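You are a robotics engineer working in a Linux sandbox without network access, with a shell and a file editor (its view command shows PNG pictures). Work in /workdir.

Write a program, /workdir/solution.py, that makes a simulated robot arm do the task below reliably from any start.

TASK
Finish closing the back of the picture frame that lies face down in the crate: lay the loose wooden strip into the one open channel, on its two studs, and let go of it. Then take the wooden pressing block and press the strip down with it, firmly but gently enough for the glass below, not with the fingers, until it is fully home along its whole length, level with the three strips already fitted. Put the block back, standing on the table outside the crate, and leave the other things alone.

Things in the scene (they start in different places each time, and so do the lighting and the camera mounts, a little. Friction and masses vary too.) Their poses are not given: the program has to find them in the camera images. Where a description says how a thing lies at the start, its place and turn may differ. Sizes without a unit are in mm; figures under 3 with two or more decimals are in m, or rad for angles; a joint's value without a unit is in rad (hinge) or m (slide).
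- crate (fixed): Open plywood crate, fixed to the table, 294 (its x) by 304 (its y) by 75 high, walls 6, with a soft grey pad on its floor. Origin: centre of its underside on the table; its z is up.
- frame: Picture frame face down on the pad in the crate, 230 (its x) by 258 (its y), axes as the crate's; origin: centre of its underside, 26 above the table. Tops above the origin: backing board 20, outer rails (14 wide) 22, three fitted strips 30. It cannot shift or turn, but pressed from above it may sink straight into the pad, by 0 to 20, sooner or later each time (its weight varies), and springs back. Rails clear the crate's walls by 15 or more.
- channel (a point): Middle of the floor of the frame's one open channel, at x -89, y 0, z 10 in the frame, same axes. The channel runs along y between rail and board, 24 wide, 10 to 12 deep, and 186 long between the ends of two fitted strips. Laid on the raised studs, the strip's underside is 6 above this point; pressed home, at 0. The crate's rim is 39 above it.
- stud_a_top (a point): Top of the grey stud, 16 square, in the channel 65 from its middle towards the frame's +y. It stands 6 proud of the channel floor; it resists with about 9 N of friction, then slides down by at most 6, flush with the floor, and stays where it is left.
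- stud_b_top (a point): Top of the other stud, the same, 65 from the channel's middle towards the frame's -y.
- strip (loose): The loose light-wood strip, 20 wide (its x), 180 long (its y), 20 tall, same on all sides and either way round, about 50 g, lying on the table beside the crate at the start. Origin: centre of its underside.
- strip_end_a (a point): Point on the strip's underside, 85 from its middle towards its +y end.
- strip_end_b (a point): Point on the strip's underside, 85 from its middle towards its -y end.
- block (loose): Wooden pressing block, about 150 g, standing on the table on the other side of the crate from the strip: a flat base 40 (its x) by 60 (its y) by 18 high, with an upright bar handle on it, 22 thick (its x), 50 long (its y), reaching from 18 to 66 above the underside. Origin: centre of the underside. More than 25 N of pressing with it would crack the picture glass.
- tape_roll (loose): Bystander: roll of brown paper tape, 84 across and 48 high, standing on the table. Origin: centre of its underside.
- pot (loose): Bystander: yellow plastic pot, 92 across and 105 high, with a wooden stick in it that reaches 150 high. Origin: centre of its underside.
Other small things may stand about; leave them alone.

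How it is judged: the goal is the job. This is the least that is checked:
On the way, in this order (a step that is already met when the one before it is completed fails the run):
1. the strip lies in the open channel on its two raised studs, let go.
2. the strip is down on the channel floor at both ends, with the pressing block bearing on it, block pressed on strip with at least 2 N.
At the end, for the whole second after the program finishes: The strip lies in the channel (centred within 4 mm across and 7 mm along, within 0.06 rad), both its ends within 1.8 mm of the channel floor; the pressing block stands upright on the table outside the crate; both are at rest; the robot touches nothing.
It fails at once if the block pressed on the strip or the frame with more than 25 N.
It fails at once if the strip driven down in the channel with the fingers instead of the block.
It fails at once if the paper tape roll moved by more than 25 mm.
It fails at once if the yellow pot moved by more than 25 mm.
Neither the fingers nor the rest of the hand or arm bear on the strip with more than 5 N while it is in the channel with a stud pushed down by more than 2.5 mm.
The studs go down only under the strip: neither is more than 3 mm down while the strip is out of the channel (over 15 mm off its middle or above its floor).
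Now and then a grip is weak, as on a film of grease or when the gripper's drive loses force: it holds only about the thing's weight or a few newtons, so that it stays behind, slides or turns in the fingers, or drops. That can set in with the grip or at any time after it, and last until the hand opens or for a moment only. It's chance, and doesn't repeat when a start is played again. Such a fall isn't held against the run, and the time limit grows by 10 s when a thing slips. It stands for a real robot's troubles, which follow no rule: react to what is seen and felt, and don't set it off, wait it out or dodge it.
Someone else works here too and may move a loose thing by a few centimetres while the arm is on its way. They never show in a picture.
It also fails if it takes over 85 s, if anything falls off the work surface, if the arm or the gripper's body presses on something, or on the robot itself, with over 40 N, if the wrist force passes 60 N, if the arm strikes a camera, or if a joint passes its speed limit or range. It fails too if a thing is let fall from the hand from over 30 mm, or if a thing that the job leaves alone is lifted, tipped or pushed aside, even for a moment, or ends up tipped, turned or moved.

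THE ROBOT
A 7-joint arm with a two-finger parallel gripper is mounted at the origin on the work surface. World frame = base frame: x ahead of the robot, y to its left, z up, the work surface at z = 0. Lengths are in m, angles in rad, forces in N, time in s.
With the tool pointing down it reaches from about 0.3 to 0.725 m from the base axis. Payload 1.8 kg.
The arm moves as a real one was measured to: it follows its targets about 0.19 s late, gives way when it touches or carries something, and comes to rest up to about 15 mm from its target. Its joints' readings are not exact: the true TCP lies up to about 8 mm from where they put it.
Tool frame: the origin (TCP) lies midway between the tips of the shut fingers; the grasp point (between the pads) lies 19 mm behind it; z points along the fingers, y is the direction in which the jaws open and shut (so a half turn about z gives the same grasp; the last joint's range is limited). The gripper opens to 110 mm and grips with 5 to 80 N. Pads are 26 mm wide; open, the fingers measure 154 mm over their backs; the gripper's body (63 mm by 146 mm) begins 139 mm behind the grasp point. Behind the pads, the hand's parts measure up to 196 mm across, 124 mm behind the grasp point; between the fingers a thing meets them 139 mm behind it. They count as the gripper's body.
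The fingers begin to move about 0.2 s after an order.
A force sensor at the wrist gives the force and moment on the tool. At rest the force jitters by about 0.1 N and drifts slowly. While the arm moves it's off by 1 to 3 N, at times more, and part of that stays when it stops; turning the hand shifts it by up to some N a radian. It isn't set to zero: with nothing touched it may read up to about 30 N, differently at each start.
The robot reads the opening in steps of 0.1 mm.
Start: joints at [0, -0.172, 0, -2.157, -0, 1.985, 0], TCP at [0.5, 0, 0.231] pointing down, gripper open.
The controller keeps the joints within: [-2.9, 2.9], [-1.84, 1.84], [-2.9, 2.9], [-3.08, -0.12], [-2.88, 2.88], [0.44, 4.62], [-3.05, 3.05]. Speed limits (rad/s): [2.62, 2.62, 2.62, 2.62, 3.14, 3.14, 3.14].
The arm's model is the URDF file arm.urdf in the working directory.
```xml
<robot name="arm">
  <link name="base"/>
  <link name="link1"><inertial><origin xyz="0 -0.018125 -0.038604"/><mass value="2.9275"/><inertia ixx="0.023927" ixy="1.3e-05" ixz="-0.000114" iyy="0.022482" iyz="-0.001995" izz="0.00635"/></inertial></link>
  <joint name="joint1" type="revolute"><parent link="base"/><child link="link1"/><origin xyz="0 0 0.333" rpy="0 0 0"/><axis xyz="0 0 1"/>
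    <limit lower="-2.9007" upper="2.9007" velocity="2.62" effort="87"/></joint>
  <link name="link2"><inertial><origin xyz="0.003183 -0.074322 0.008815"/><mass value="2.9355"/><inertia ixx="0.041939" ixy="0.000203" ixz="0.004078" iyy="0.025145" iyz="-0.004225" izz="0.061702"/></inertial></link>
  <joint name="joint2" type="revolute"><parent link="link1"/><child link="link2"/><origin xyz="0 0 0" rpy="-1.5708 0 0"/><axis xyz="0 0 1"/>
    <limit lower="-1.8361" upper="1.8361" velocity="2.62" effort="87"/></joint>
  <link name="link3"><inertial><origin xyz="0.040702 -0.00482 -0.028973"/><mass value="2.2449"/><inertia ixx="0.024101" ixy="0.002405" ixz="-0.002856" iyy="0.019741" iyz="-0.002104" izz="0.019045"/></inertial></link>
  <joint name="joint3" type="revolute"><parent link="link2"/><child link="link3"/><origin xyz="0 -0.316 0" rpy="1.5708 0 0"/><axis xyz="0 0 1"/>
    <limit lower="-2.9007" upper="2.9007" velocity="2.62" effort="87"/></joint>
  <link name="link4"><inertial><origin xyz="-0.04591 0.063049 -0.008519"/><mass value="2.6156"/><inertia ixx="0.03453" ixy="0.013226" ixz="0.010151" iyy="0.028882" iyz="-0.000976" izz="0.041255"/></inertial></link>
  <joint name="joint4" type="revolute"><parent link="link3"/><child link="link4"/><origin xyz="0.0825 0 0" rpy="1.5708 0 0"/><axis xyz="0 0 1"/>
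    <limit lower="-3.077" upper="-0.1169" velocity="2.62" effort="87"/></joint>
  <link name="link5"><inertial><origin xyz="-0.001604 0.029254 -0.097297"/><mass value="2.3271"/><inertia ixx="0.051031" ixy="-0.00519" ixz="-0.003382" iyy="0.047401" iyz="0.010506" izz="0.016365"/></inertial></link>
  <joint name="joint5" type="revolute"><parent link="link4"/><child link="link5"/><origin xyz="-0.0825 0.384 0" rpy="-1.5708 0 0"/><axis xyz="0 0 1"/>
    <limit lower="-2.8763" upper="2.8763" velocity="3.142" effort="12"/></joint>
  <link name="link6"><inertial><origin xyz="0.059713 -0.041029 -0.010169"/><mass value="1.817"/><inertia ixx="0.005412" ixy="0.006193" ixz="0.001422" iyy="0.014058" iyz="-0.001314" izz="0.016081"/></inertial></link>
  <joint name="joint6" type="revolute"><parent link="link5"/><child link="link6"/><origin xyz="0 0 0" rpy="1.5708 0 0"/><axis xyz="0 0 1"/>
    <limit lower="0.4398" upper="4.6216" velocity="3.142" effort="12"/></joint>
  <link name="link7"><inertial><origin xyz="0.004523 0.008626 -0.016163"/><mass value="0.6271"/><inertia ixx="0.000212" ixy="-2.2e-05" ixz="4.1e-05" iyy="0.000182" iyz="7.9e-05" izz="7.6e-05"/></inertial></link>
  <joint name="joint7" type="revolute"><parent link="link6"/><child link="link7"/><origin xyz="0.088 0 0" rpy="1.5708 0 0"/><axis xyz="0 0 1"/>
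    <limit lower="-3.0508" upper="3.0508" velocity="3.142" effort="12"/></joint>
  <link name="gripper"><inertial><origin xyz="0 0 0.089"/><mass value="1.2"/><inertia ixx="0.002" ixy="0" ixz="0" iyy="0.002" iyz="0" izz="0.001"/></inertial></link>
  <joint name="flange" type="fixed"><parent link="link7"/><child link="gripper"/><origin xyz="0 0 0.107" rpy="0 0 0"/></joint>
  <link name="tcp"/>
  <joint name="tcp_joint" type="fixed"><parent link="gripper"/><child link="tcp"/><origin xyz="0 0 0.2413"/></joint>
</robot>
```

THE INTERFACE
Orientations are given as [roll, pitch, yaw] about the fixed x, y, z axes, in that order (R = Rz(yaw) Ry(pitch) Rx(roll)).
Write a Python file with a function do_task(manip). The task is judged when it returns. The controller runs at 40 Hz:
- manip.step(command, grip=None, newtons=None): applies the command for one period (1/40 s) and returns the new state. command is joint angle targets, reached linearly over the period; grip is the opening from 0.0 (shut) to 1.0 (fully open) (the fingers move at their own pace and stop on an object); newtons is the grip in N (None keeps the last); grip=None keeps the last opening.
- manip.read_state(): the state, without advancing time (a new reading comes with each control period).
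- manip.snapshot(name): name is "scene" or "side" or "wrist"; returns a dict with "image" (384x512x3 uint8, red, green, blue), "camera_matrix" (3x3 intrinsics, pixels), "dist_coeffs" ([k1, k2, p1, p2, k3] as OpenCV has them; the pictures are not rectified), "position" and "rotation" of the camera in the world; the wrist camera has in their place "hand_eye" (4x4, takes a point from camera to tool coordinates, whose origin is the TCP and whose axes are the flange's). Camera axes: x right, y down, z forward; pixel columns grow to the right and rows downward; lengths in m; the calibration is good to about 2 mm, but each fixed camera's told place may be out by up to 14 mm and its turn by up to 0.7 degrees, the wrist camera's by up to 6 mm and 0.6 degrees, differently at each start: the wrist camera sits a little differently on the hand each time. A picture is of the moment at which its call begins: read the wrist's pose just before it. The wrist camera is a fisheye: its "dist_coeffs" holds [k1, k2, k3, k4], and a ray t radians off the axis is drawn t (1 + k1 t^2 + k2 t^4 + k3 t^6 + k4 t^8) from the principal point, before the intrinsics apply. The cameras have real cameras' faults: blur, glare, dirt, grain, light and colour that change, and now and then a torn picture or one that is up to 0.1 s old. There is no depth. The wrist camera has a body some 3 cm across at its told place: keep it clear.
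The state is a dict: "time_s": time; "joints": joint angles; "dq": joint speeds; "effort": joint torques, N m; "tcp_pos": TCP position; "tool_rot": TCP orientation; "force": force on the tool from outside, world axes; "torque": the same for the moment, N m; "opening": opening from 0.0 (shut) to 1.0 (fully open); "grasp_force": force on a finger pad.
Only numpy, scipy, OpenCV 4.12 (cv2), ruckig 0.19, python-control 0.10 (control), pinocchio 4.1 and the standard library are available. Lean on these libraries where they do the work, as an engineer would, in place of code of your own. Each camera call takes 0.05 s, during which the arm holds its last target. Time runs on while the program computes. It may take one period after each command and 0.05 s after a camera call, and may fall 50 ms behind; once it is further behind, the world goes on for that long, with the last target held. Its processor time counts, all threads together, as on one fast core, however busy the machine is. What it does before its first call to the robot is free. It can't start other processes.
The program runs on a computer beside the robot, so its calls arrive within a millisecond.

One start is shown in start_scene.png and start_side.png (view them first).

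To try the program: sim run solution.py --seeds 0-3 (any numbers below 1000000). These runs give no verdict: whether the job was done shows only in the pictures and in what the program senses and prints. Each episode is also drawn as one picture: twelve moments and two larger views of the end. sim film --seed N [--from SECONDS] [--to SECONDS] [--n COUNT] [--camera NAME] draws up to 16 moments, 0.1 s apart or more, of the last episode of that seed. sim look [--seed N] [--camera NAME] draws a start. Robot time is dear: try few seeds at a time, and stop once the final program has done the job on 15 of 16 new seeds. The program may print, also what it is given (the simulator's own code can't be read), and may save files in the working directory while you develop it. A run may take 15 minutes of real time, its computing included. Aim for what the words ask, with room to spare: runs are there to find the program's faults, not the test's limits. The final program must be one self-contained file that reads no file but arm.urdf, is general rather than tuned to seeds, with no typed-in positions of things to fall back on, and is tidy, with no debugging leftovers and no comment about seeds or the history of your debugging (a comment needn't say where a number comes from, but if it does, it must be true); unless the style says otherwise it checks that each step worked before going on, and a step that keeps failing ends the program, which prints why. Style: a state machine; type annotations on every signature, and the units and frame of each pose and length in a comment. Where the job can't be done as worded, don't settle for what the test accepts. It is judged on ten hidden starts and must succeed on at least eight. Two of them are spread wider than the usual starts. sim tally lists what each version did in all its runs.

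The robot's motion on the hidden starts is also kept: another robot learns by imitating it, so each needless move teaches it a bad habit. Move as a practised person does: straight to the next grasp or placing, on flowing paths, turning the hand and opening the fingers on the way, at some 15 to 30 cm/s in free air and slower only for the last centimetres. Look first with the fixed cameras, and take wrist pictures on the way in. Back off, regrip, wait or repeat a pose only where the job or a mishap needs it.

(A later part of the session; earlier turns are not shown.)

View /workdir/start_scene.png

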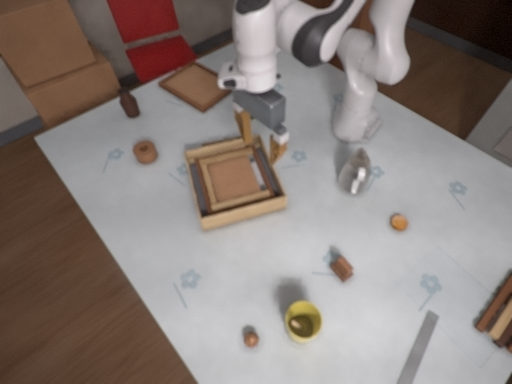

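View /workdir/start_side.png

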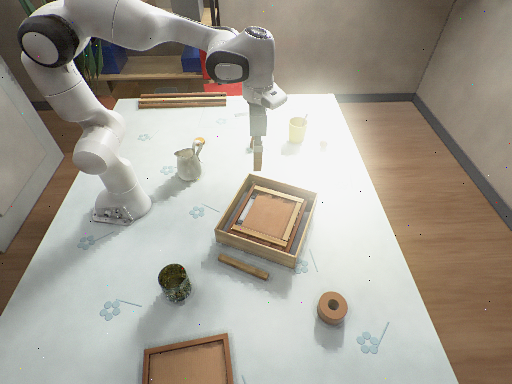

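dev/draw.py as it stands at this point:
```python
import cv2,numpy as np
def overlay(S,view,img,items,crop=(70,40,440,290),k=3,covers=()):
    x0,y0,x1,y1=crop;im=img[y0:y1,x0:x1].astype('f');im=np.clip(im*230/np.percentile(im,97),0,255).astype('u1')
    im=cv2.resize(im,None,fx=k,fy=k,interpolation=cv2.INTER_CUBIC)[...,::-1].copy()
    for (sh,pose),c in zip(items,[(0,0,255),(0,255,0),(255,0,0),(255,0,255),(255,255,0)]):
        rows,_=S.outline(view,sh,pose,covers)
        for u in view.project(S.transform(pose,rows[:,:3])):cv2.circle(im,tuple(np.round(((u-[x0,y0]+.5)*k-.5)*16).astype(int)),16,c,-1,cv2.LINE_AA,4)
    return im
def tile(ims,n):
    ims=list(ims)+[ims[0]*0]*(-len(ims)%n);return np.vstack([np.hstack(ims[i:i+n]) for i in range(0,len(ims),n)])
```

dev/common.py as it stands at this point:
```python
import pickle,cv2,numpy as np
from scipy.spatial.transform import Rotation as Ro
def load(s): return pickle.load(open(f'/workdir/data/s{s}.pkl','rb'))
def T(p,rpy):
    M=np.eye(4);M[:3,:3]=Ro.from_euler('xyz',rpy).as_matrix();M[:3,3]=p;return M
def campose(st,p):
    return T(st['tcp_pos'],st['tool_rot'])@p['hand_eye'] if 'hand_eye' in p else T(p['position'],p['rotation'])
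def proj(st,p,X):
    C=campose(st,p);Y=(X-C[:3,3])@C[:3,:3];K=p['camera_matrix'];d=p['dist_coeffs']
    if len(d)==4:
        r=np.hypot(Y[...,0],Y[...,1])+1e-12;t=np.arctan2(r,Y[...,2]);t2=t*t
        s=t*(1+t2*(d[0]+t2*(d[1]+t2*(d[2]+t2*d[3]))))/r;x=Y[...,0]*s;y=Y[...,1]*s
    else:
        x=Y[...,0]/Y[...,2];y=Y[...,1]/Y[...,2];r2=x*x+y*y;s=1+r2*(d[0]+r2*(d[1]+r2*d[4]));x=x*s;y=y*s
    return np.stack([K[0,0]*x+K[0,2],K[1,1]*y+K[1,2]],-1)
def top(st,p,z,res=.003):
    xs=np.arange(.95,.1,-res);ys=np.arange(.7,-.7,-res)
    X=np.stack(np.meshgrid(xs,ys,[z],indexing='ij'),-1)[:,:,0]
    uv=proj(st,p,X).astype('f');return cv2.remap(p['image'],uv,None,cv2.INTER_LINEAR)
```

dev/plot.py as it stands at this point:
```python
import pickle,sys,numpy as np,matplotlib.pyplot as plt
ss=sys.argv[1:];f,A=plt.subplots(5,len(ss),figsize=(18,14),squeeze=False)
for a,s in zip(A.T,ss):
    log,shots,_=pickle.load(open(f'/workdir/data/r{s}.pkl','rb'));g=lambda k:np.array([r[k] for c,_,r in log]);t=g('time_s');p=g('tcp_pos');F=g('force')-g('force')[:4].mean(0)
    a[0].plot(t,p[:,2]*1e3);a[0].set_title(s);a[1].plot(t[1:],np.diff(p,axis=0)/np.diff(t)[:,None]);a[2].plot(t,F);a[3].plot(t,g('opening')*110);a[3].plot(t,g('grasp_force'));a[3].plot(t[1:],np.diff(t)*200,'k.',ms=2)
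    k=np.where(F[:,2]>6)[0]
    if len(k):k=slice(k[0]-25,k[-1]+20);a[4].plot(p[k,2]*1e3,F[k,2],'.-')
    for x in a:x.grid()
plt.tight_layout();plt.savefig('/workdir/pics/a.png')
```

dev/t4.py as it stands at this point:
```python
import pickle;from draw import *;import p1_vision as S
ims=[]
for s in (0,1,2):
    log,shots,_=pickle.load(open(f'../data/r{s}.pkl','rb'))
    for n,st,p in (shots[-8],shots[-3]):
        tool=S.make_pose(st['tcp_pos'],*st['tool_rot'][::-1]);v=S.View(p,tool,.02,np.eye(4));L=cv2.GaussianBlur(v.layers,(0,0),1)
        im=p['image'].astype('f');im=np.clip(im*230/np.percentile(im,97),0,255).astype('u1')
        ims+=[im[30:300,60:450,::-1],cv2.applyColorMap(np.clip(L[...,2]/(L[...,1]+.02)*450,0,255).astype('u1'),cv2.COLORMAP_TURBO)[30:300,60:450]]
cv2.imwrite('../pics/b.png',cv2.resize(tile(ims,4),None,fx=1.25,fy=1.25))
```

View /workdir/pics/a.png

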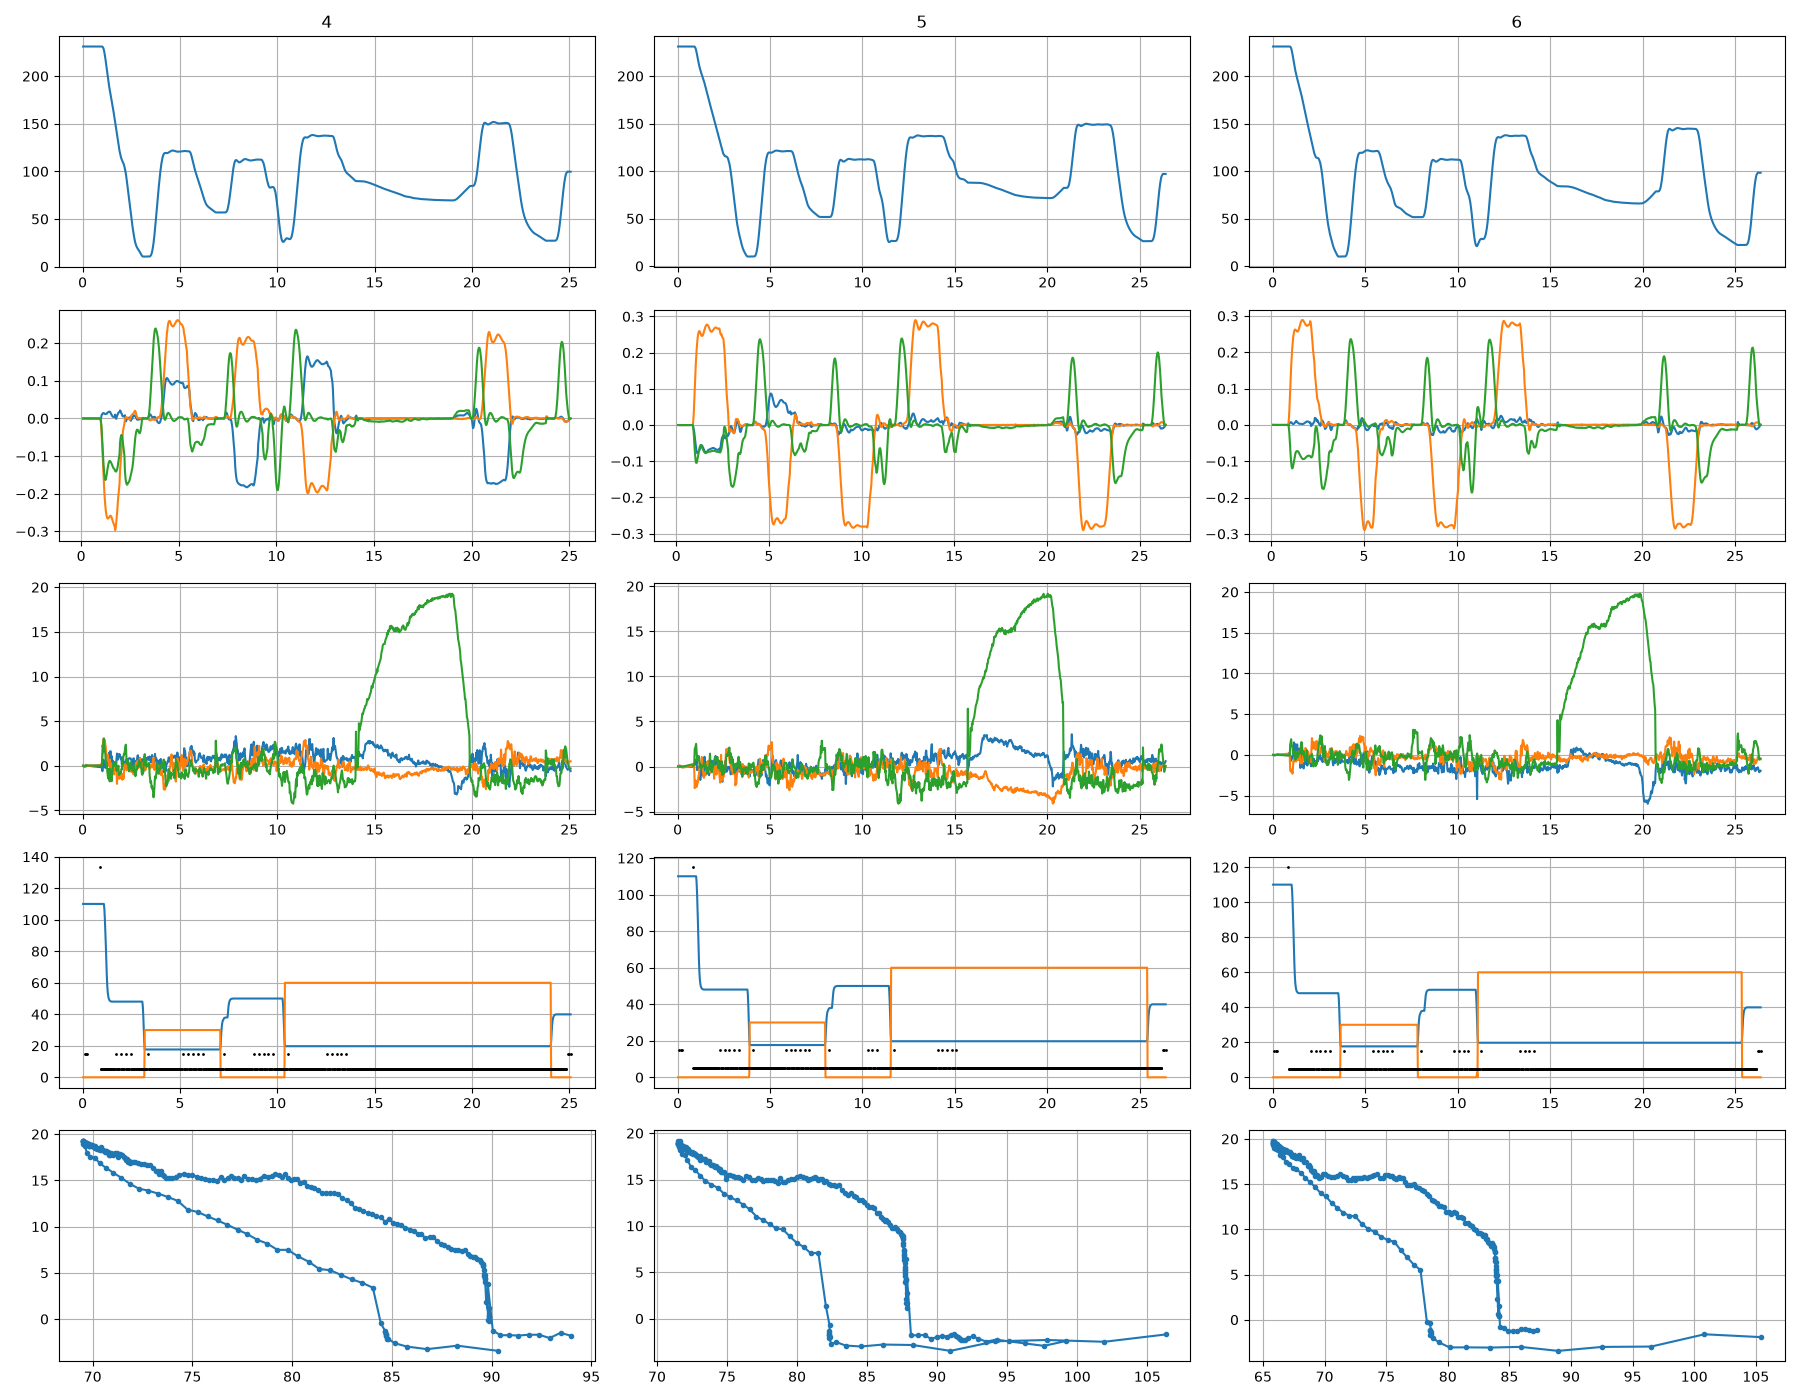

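```bash
cd /workdir/dev; awk '/^seed (4|7|8):/{p=1} /^seed (5|9):/{p=0} p' last.log | grep -E '^seed|frame|seat|in hand'; cat > zoom.py <<'E'
import pickle,sys,numpy as np,matplotlib.pyplot as plt
ss=[a.split(':') for a in sys.argv[1:]];f,A=plt.subplots(4,len(ss),figsize=(18,12),squeeze=False)
for a,(s,t0,t1) in zip(A.T,ss):
    log,shots,_=pickle.load(open(f'/workdir/data/r{s}.pkl','rb'));log=[l for l in log if float(t0)<l[2]['time_s']<float(t1)];g=lambda k:np.array([r[k] for c,_,r in log]);t=g('time_s');p=g('tcp_pos');F=g('force')-g('force')[:4].mean(0)
    a[0].plot(t,p[:,2]*1e3,'.-');a[0].set_title(s);a[1].plot(t,(p[:,:2]-p[len(p)*2//3,:2])*1e3);a[1].set_ylim(-5,5);a[2].plot(t,F,'.-');a[3].plot(t,g('opening')*110);a[3].plot(t,g('grasp_force'))
    for x in a:x.grid()
plt.tight_layout();plt.savefig('/workdir/pics/a.png')
E
python3 zoom.py 7:5.5:8 4:5.5:7.5 8:12.3:15.5 5:6.3:8.3
```

View /workdir/pics/a.png

```text
seed 4: ran (26.42 s, 0.59 s of it while the program computed)
    3.34 in hand 1.0 [ 1.  -0.3  9.2] [-3140.    -2. -1573.] 17.7 30
    5.14 frame 0.96 [708.2  16.2  30.9] [  -6.   -7. -744.] z 121
    5.39 frame 0.96 [709.3  16.4  31.9] [  -2.   -8. -746.] z 121
    5.64 frame 0.91 [709.7  16.   31. ] [   1.  -11. -746.] z 112
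    5.89 frame 0.87 [709.3  16.7  30.9] [   4.  -13. -745.] z 94
    6.14 frame 0.86 [709.2  17.3  30.4] [   5.  -13. -745.] z 77
    6.87 seat [ 1.1 -1.1  8.5] [    3.     2. -3139.]
    7.24 frame 0.86 [708.9  18.2  29.9] [   5.  -16. -746.] z 57
    10.54 in hand 0.89 [ 0.7  0.  25.2] [3138.   -2. 1579.] 19.7 60
    12.52 frame 0.84 [717.2  13.2  25.5] [   7.  -15. -744.] z 137
    12.77 frame 0.96 [710.7  16.   30.4] [   9.  -18. -748.] z 137
    13.02 frame 0.95 [710.2  15.9  29.8] [  10.  -22. -749.] z 126
    13.27 frame 0.94 [709.8  16.2  29.5] [   9.  -22. -748.] z 113
    13.52 frame 0.90 [709.8  16.9  30. ] [   8.  -23. -746.] z 100
seed 7: ran (26.28 s, 0.31 s of it while the program computed)
    3.21 in hand 1.0 [-0.5 -0.2  8.4] [-3142.    -0. -1574.] 17.7 30
    5.01 frame 0.26 [584.8  26.8  32.4] [ -11.  -17. -506.] z 121
    5.26 frame 0.77 [591.4  27.5  32.8] [  -7.  -17. -475.] z 121
    5.51 frame 0.87 [592.4  27.   31.4] [  -6.  -21. -481.] z 111
    5.76 frame 0.85 [592.3  27.8  31.1] [  -5.  -20. -480.] z 92
    6.01 frame 0.87 [592.   28.8  28.9] [  -1.  -21. -481.] z 79
    6.26 frame 0.87 [591.7  29.6  29.1] [  -1.  -21. -480.] z 63
    7.46 seat [0.2 0.1 0.5] [  -1.    0. 3141.]
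    7.83 frame 0.81 [590.6  30.2  30.8] [  -2.  -20. -480.] z 48
    11.23 in hand 0.89 [-0.2  0.4 24.8] [3138.   -1. 1578.] 19.5 60
    13.03 frame 0.73 [596.8  26.6  33.6] [  -2.  -19. -482.] z 137
    13.28 frame 0.97 [593.9  26.5  31.2] [  -2.  -20. -484.] z 137
    13.53 frame 0.90 [592.4  26.7  31.7] [  -2.  -23. -482.] z 126
    13.78 frame 0.90 [592.7  27.1  31.1] [  -3.  -23. -481.] z 112
seed 8: ran (26.92 s, 0.42 s of it while the program computed)
    3.54 in hand 1.0 [-1.4  0.4  9.6] [ 3141.    -2. -1567.] 17.7 30
    5.79 frame 0.68 [657.6 -82.9  33.4] [-25.   5. 514.] z 122
    6.04 frame 0.63 [667.4 -86.4  29.8] [-26.   2. 517.] z 121
    6.29 frame 0.99 [660.8 -80.5  28.6] [-23.   3. 519.] z 119
    6.54 frame 1.00 [659.6 -73.   28.7] [-23.   2. 520.] z 101
    6.79 frame 0.95 [659.6 -72.5  28.8] [-20.   0. 520.] z 86
    7.04 frame 0.95 [659.8 -71.7  28.7] [-21.   0. 521.] z 69
    7.99 seat [ 0.5 -0.5  6. ] [-1. -2. -1.]
    8.37 frame 0.91 [659.4 -71.1  28.5] [-21.  -1. 521.] z 54
    10.92 in hand 0.8 [-2.2  0.4 24.9] [-3141.    -2. -1578.] 19.7 60
    11.99 frame 0.75 [657.9 -75.1  29.3] [-15.   2. 520.] z 136
    12.24 frame 0.97 [659.2 -74.9  28.9] [-21.  -1. 519.] z 138
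    12.49 frame 0.95 [659.3 -74.5  29.2] [-20.  -3. 519.] z 126
    12.74 frame 0.97 [659.4 -73.5  28.9] [-20.  -3. 520.] z 111
```

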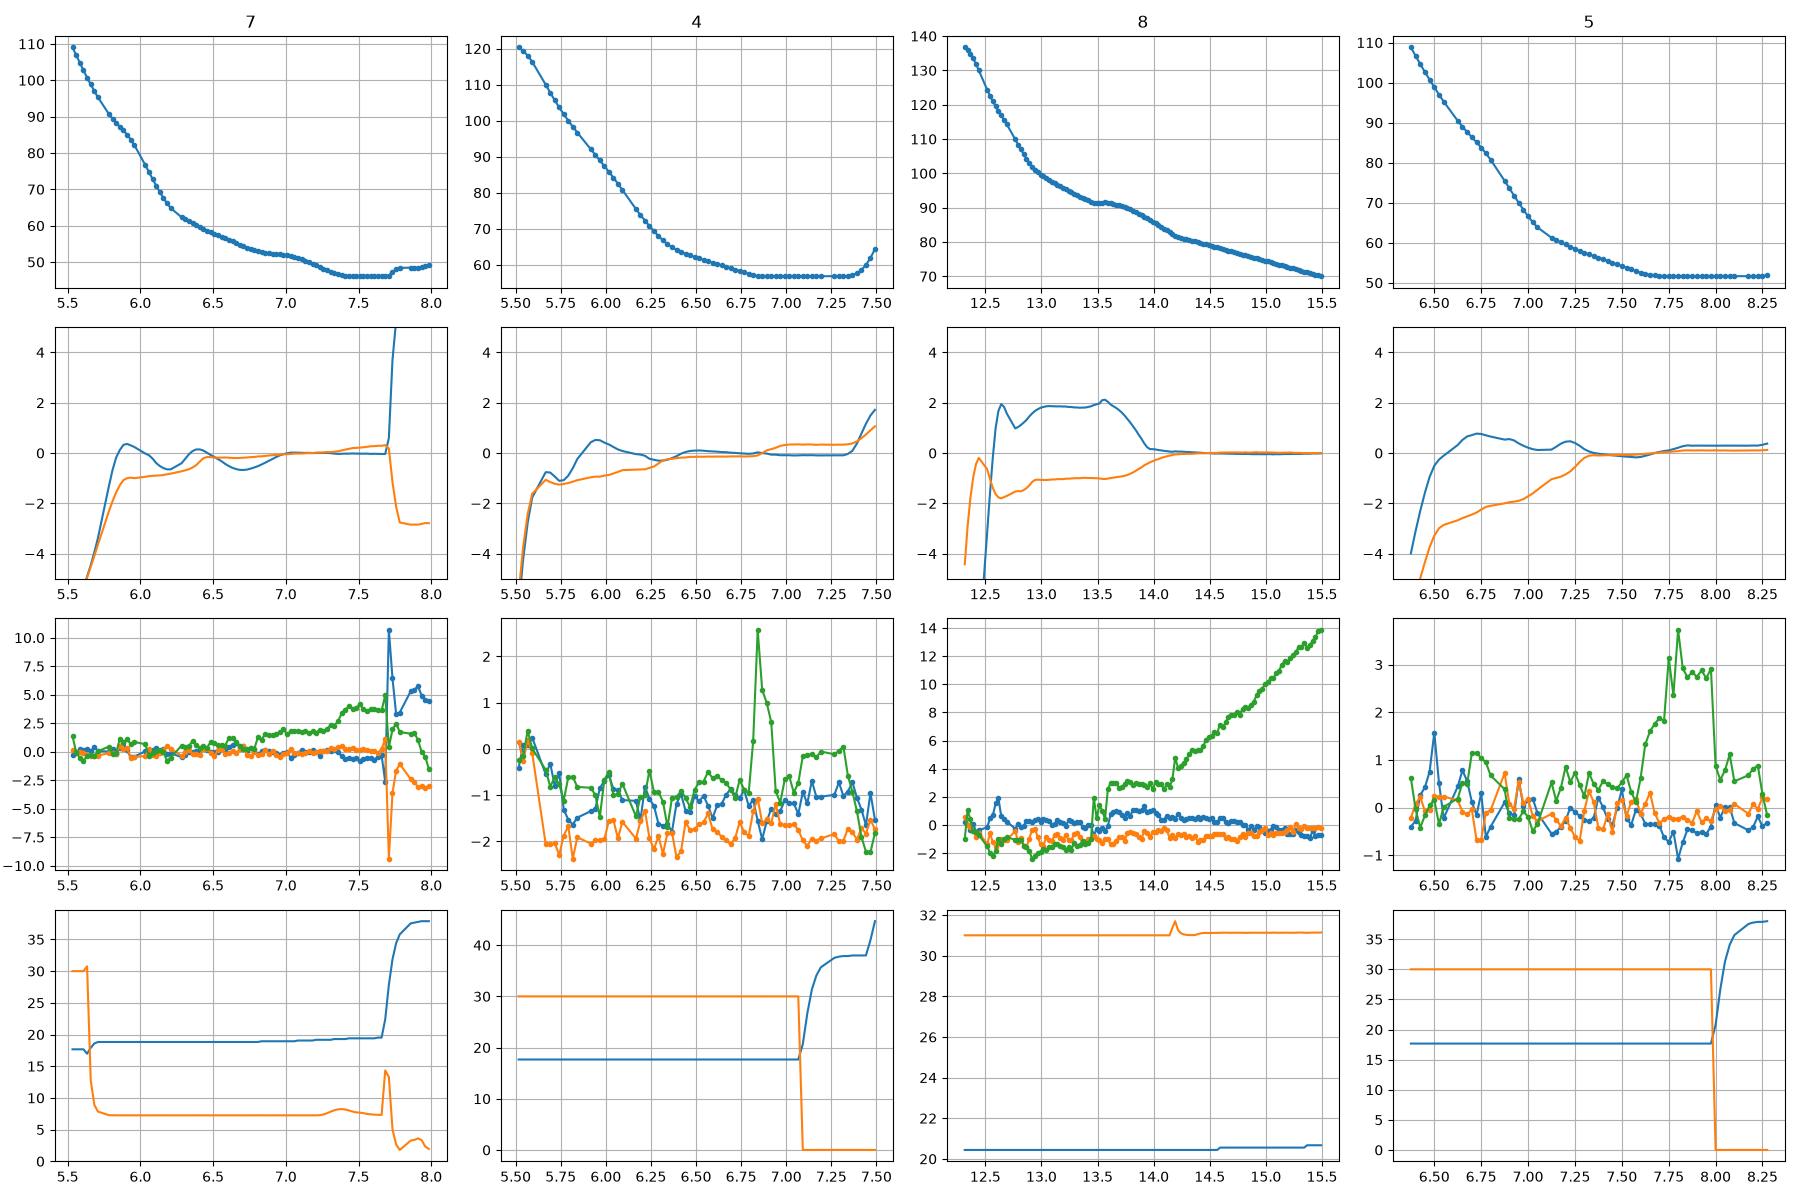

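```bash
cd /workdir/dev; cat > replay.py <<'E'
import os,sys,pickle,io,contextlib;os.chdir('/workdir');sys.path.insert(0,'/workdir/dev')
import full as S
from draw import *
class End(Exception):pass
def replay(seed,quiet=True):
    calls=iter(pickle.load(open(f'data/r{seed}.pkl','rb'))[2]);fits=[]
    class M:
        def nxt(s,img):
            r=next(calls,None)
            if r is None or ('image' in r)!=img:raise End
            if img:s.img=r['image']
            else:s.t=r['time_s']
            return r
        def step(s,*a):return s.nxt(False)
        def read_state(s):return s.nxt(False)
        def snapshot(s,n):return s.nxt(True)
    m=M();fo=S.fit_outline
    def spy(view,shape,guess,spread,covers,*a):
        r=fo(view,shape,guess,spread,covers,*a);fits.append((m.t,view,m.img,shape,r,covers));return r
    S.fit_outline=spy
    try:
        with contextlib.redirect_stdout(io.StringIO() if quiet else sys.stdout):S.do_task(m)
    except End:pass
    S.fit_outline=fo;return fits
E
cat > t5.py <<'E'
from replay import *
A=[];B=[]
for s in (4,5,6,7,8,9):
    F=replay(s)
    i=[k for k,f in enumerate(F) if f[3] is S.STRIP_OVER_WOOD][0];t,v,im,sh,r,c=F[i]
    A.append(overlay(S,v,im,[(sh,r.pose),(S.FRAME,F[i-1][4].pose)],(240,135,292,280),6,c))
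    b=[f for f in F if f[3] is S.BLOCK];t,v,im,sh,r,c=b[2];B.append(overlay(S,v,im,[(sh,r.pose)],(240,170,292,230),6,c))
cv2.imwrite('pics/a.png',np.vstack([tile(A,6),tile(B,6)]))
from common import load
ims=[]
for k in (2,5,8):
    d=load(0);st=d['state'];tool=S.make_pose(st['tcp_pos'],*st['tool_rot'][::-1]);p=d['shots'][k][2]
    m=S.locate_camera_mount(S.View(p,tool,.11,np.eye(4)),.11);print(m.pose[:3,3],m.quality);fs=S.finger_solids(.11)
    ims.append(overlay(S,S.View(p,tool,.11,m.pose),p['image'],[(S.Shape(fs,[S.edge_samples(x) for x in fs]),tool)],(160,190,380,255),6))
cv2.imwrite('pics/b.png',tile(ims,1))
E
python3 t5.py
```

View /workdir/pics/a.png

View /workdir/pics/b.png

```text
[ 0.00117103 -0.00131731  0.00147219] 0.6274509803921569
[-0.00131998  0.00093847 -0.0019895 ] 0.5
[-0.00105124  0.00068692 -0.00217846] 0.45098039215686275
```

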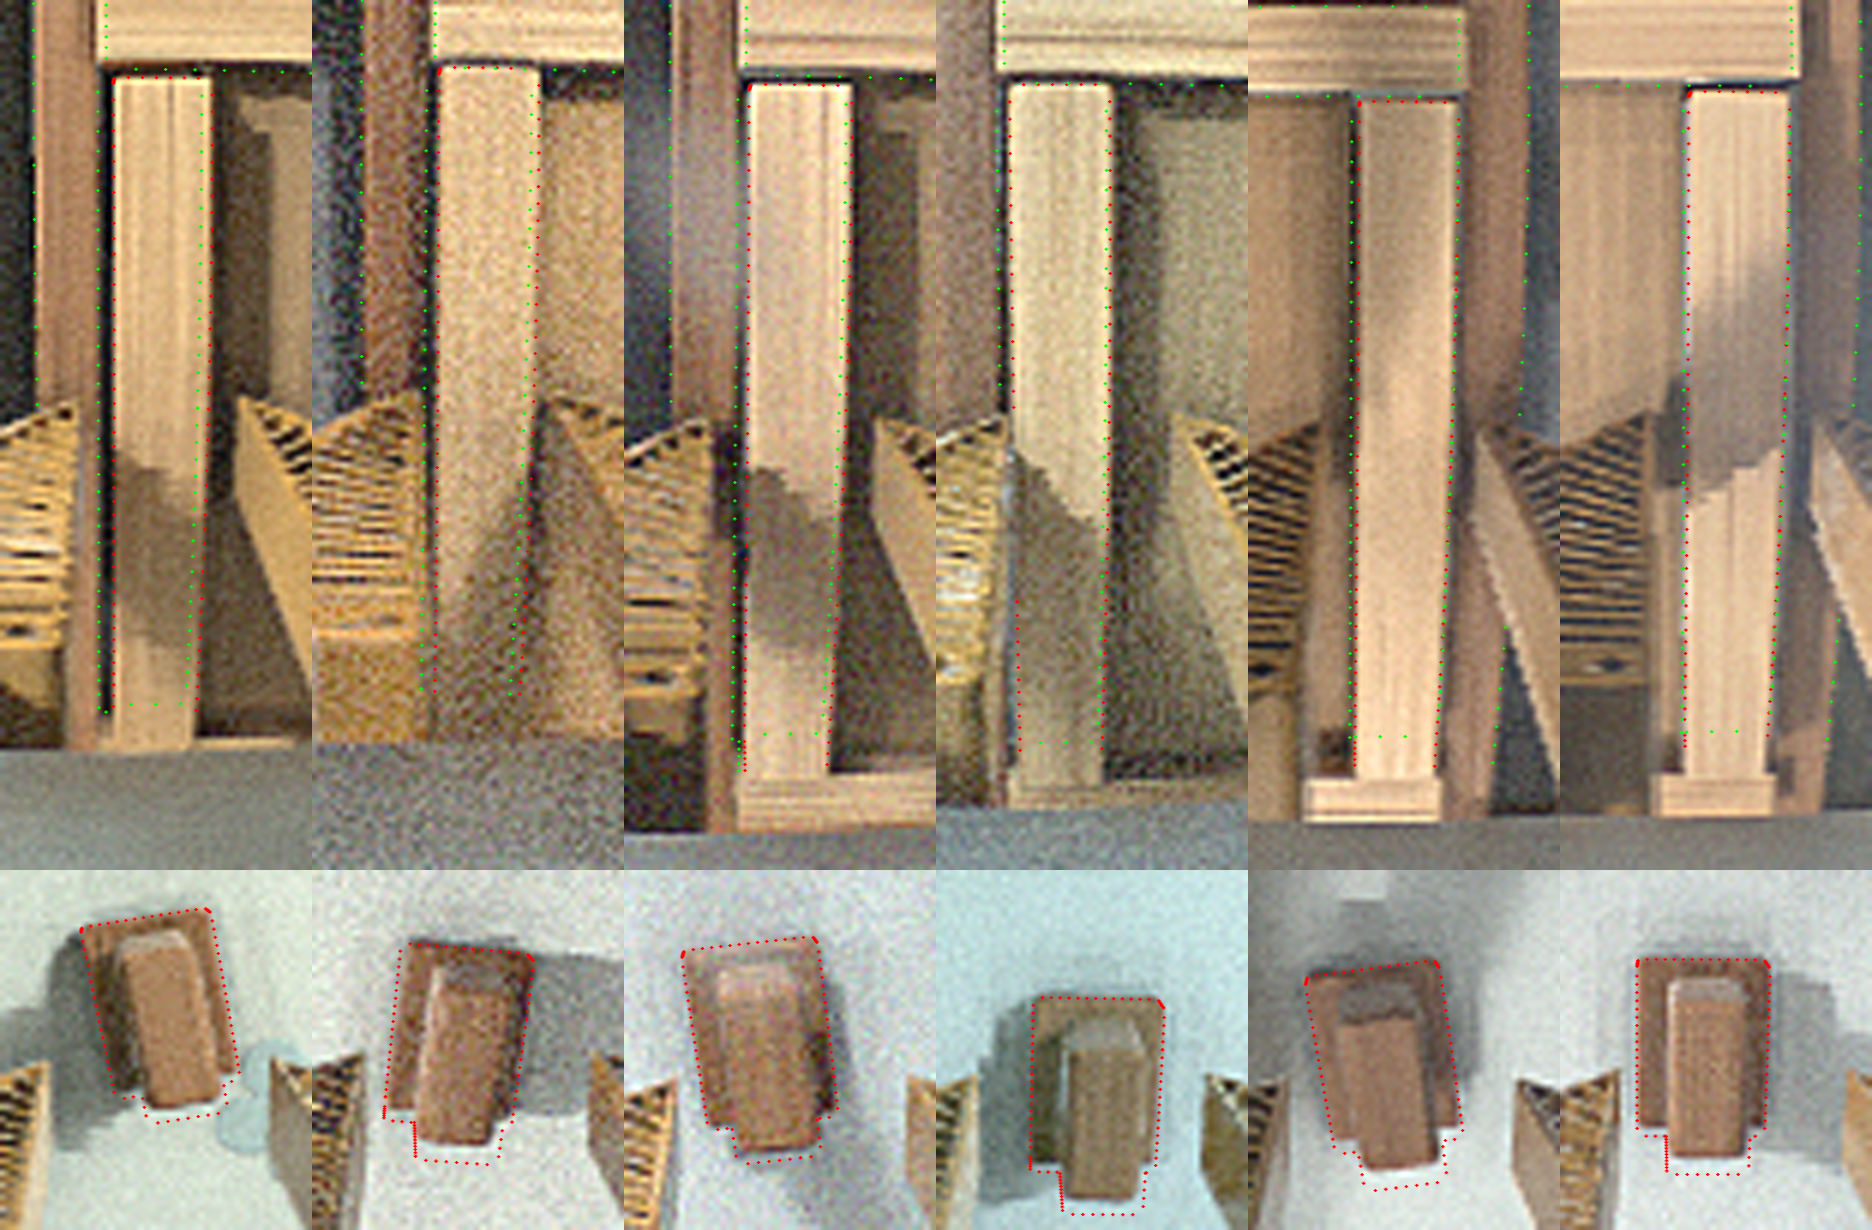

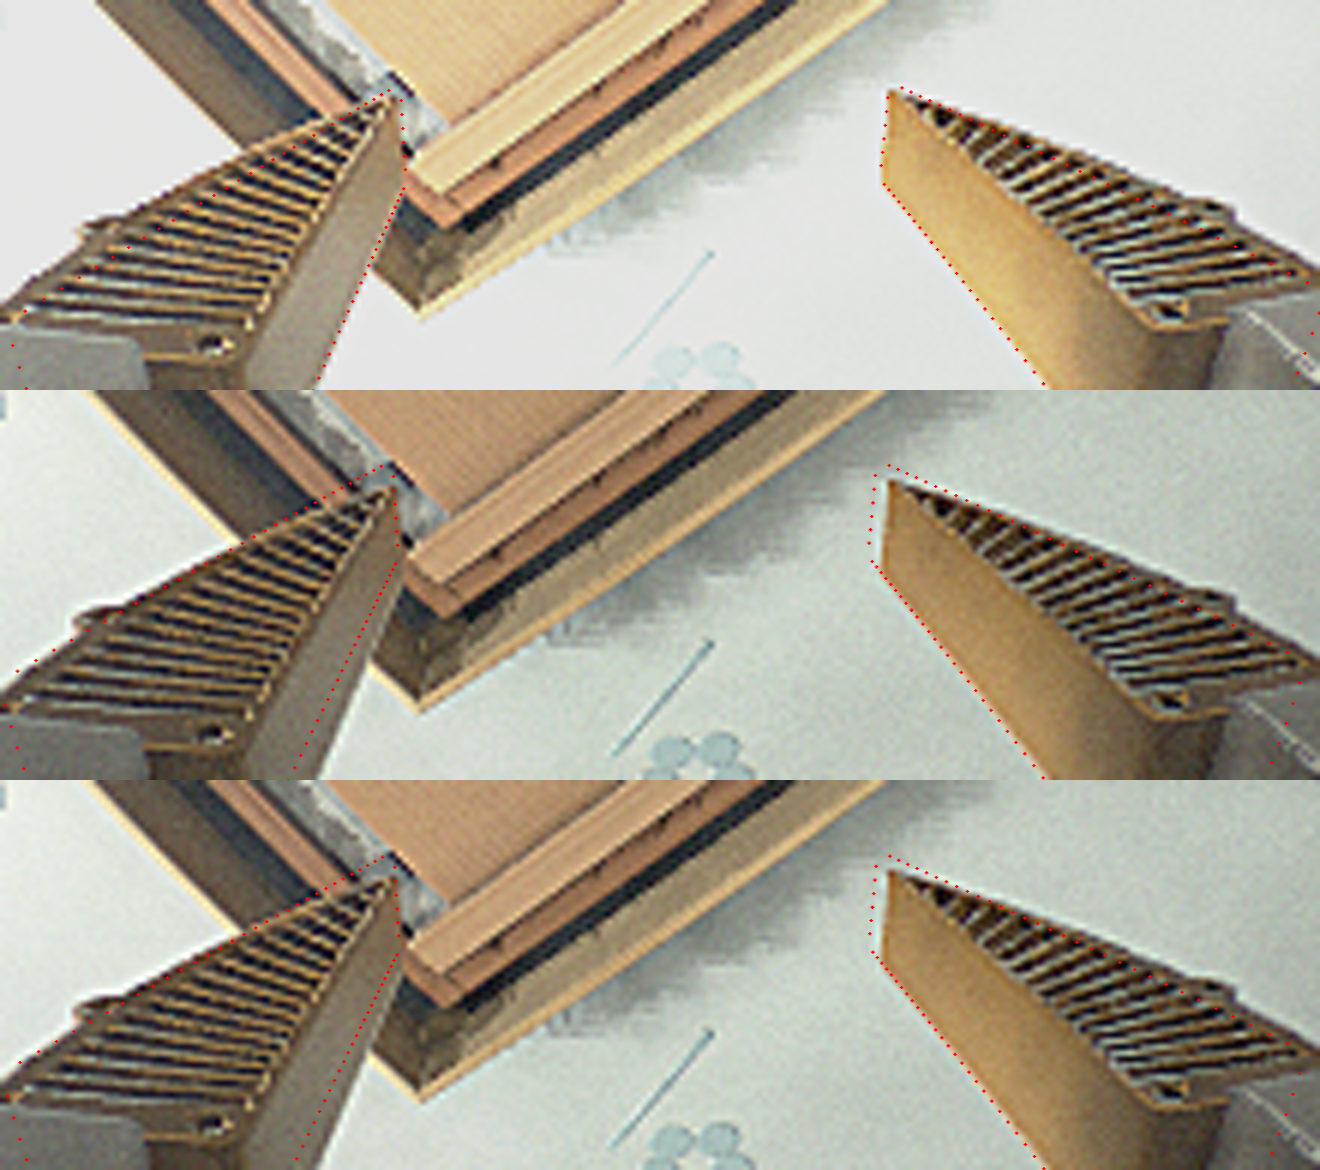

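```bash
cd /workdir/dev; cat > t6.py <<'E'
from replay import *
from common import load
import collections,itertools
np.set_printoptions(precision=2,suppress=True)
if not os.path.exists('data/fits.pkl'):
    out=[]
    for s in range(4,10):
        for t,v,im,sh,r,c in replay(s):
            n=[k for k in('FRAME','BLOCK','STRIP') if sh is getattr(S,k)]
            if n and r.quality>.7 and t>1:out.append((s,n[0],v,r.pose,c))
    pickle.dump(out,open('data/fits.pkl','wb'))
out=pickle.load(open('data/fits.pkl','rb'))
for name,sp in (('FRAME',S.ROUGH),('BLOCK',S.ROUGH_AT_KNOWN_HEIGHT),('STRIP',S.ROUGH)):
    R=collections.defaultdict(list);sh=getattr(S,name);Q=[]
    for s,n,v,p,c in out:
        if n!=name:continue
        r=S.fit_outline(v,sh,p,sp,c);p=r.pose;Q.append(r.quality);rows,o=S.outline(v,sh,p,c);off,con,sc=S.edge_offsets(v,p,rows,o,3.)
        for r,a,b,k in zip(rows,off,con,sc):
            key=tuple('*' if abs(r[3+i])>.5 else round(r[i]*1e3) for i in range(3));R[key].append((a/k*1e3,b))
    print(name,np.percentile(Q,[5,50,95]))
    for k in sorted(R,key=str):
        a=np.array(R[k])
        if len(a)>50:print('  ',k,len(a),np.percentile(a[:,0],[25,50,75]),np.median(a[:,1]).round(2))
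if len(sys.argv)>1:
  V=[]
  for s in range(24):
    d=load(s);st=d['state'];V.append(S.View(d['shots'][5][2],S.make_pose(st['tcp_pos'],*st['tool_rot'][::-1]),.11,np.eye(4)))
  for w,t0,sl in itertools.product((.012,.0125,.013),(.0002,.001),(.28,.30,.32)):
    def fs(opening):
        wedge = S.box((-w,w), (0.0, 1.0), (-0.122, 0.0));wedge[:, 1] = opening / 2 + wedge[:, 1] * (t0 - sl * wedge[:, 2]);return [wedge, wedge * [1, -1, 1]]
    S.finger_solids=fs;M=[S.locate_camera_mount(v,.11) for v in V];X=np.array([S.pin.log6(m.pose).vector for m in M])*1e3
    print(w,t0,sl,np.percentile([m.quality for m in M],[0,50]),X.mean(0),X.std(0))
E
python3 t6.py f
```

```text
FRAME [0.78 0.91 0.98]
   ('*', -113, 30) 872 [-0.44 -0.17 -0.01] 0.66
   ('*', -129, 22) 996 [-0.16  0.01  0.23] 0.29
   ('*', -90, 30) 271 [-1.13 -0.83 -0.4 ] 0.4
   ('*', -93, 10) 520 [-1.55 -1.09 -0.75] 0.48
   ('*', -93, 30) 130 [-0.55 -0.27 -0.04] 0.39
   ('*', 113, 30) 1319 [-0.35 -0.1   0.09] 0.55
   ('*', 129, 0) 60 [-0.73 -0.24  0.23] 0.19
   ('*', 129, 22) 1503 [-0.25  0.02  0.25] 0.23
   ('*', 90, 30) 372 [-1.08 -0.61 -0.32] 0.55
   ('*', 93, 10) 741 [-2.35 -2.   -1.56] 0.89
   ('*', 93, 30) 131 [-0.34 -0.07  0.18] 0.56
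   (-101, '*', 10) 351 [-0.7  -0.34 -0.07] 0.16
   (-101, '*', 22) 310 [-0.72 -0.19 -0.02] 0.09
   (-115, '*', 0) 170 [-1.16 -0.33  0.36] 0.16
   (-115, '*', 22) 1176 [-0.32 -0.08  0.08] 0.25
   (-77, '*', 10) 194 [-0.46 -0.05  0.45] 0.13
   (-77, '*', 20) 173 [-0.41 -0.24  0.05] 0.15
   (-99, '*', 10) 147 [1.03 1.59 1.83] 0.51
   (-99, '*', 30) 223 [1.36 1.62 1.78] 0.51
   (115, '*', 22) 2380 [-0.09  0.1   0.32] 0.26
   (99, '*', 30) 2391 [-0.34 -0.05  0.96] 0.45
BLOCK [0.71 0.79 0.89]
   ('*', -25, 66) 118 [-4.57 -4.03 -2.92] 0.13
   ('*', -30, 0) 221 [-0.12  0.09  0.37] 0.12
   ('*', -30, 18) 68 [-3.24 -2.82 -2.01] 0.09
   ('*', 25, 66) 102 [-5.05 -4.37 -2.52] 0.11
   ('*', 30, 0) 234 [-0.2   0.06  0.29] 0.13
   ('*', 30, 18) 51 [-4.09 -3.35 -2.82] 0.1
   (-11, '*', 66) 92 [-2.57 -1.84 -0.93] 0.09
   (-11, -25, '*') 111 [-2.05 -0.88 -0.29] 0.1
   (-20, '*', 18) 588 [-0.95 -0.53 -0.19] 0.12
   (-20, -30, '*') 102 [-1.12 -0.7  -0.39] 0.1
   (-20, 30, '*') 102 [-1.08 -0.65 -0.39] 0.12
   (11, '*', 66) 52 [-2.42 -1.73 -0.91] 0.1
   (11, 25, '*') 125 [-1.24 -0.81 -0.47] 0.09
   (20, '*', 0) 91 [-1.91 -0.76 -0.09] 0.12
   (20, '*', 18) 524 [-0.63 -0.36 -0.17] 0.16
   (20, -30, '*') 84 [-1.   -0.55 -0.19] 0.11
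   (20, 30, '*') 120 [-1.22 -0.84 -0.28] 0.12
STRIP [0.87 1.   1.  ]
   ('*', -90, 20) 162 [0.   0.1  0.26] 0.18
   ('*', 90, 20) 125 [-0.01  0.12  0.25] 0.16
   (-10, '*', 0) 172 [-1.2  -0.39 -0.01] 0.12
   (-10, '*', 20) 1120 [-0.25 -0.05  0.06] 0.2
   (10, '*', 0) 812 [-0.18 -0.04  0.06] 0.18
   (10, '*', 20) 366 [-0.35 -0.07  0.06] 0.14
   (10, -90, '*') 138 [-0.57 -0.4  -0.2 ] 0.12
   (10, 90, '*') 84 [-0.18 -0.11 -0.  ] 0.17
0.012 0.0002 0.28 [0.44 0.64] [-0.94  0.53 -1.06 -0.07  0.04 -0.4 ] [2.09 2.16 1.56 0.78 0.58 1.  ]
0.012 0.0002 0.3 [0.46 0.61] [-1.    0.44 -1.09 -0.41 -0.27  0.19] [2.09 2.13 1.53 0.72 0.55 1.17]
0.012 0.0002 0.32 [0.42 0.57] [-1.31  0.37 -2.86 -0.61  0.1   0.45] [2.09 2.05 1.51 0.71 0.61 0.98]
0.012 0.001 0.28 [0.44 0.67] [-0.59  0.63 -0.62  0.04 -0.04 -0.46] [2.12 2.1  1.54 0.72 0.55 0.83]
0.012 0.001 0.3 [0.49 0.65] [-0.67  0.55 -1.15 -0.27 -0.32  0.12] [2.15 2.12 1.44 0.65 0.6  1.11]
0.012 0.001 0.32 [0.46 0.61] [-1.07  0.47 -3.14 -0.5   0.17  0.36] [2.08 2.06 1.53 0.67 0.55 0.82]
0.0125 0.0002 0.28 [0.47 0.7 ] [-0.78  0.66 -0.07  0.24  0.04 -0.52] [2.23 2.08 1.9  0.81 0.59 0.69]
0.0125 0.0002 0.3 [0.5  0.68] [-0.77  0.65 -0.65 -0.09 -0.25  0.11] [2.21 2.08 1.68 0.71 0.58 0.76]
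0.0125 0.0002 0.32 [0.51 0.65] [-1.01  0.6  -2.96 -0.33  0.16  0.37] [2.11 2.08 1.3  0.55 0.63 0.61]
0.0125 0.001 0.28 [0.52 0.71] [-0.66  0.65  0.36  0.27  0.04 -0.3 ] [2.25 2.08 2.07 0.94 0.54 0.75]
0.0125 0.001 0.3 [0.52 0.67] [-0.71  0.64 -0.53 -0.12 -0.21  0.36] [2.22 2.08 1.65 0.77 0.6  0.72]
0.0125 0.001 0.32 [0.52 0.67] [-0.91  0.61 -2.96 -0.28  0.35  0.3 ] [2.13 2.07 1.11 0.52 0.59 0.54]
0.013 0.0002 0.28 [0.53 0.73] [-1.01  0.62  0.81  0.34  0.18 -0.07] [2.25 2.09 2.18 1.07 0.5  0.79]
0.013 0.0002 0.3 [0.5  0.72] [-1.06  0.63 -0.04 -0.06  0.1   0.49] [2.25 2.08 1.67 0.93 0.59 0.64]
0.013 0.0002 0.32 [0.59 0.73] [-1.18  0.61 -1.8  -0.19  0.65  0.32] [2.16 2.08 0.94 0.56 0.54 0.59]
0.013 0.001 0.28 [0.52 0.74] [-0.97  0.6   0.97  0.3   0.14  0.21] [2.24 2.1  2.09 1.07 0.51 0.7 ]
0.013 0.001 0.3 [0.56 0.72] [-1.06  0.62 -0.35 -0.09  0.32  0.45] [2.23 2.08 1.47 0.86 0.55 0.56]
0.013 0.001 0.32 [0.6  0.75] [-1.12  0.59 -1.33 -0.08  0.87  0.15] [2.17 2.09 1.16 0.53 0.48 0.67]
```

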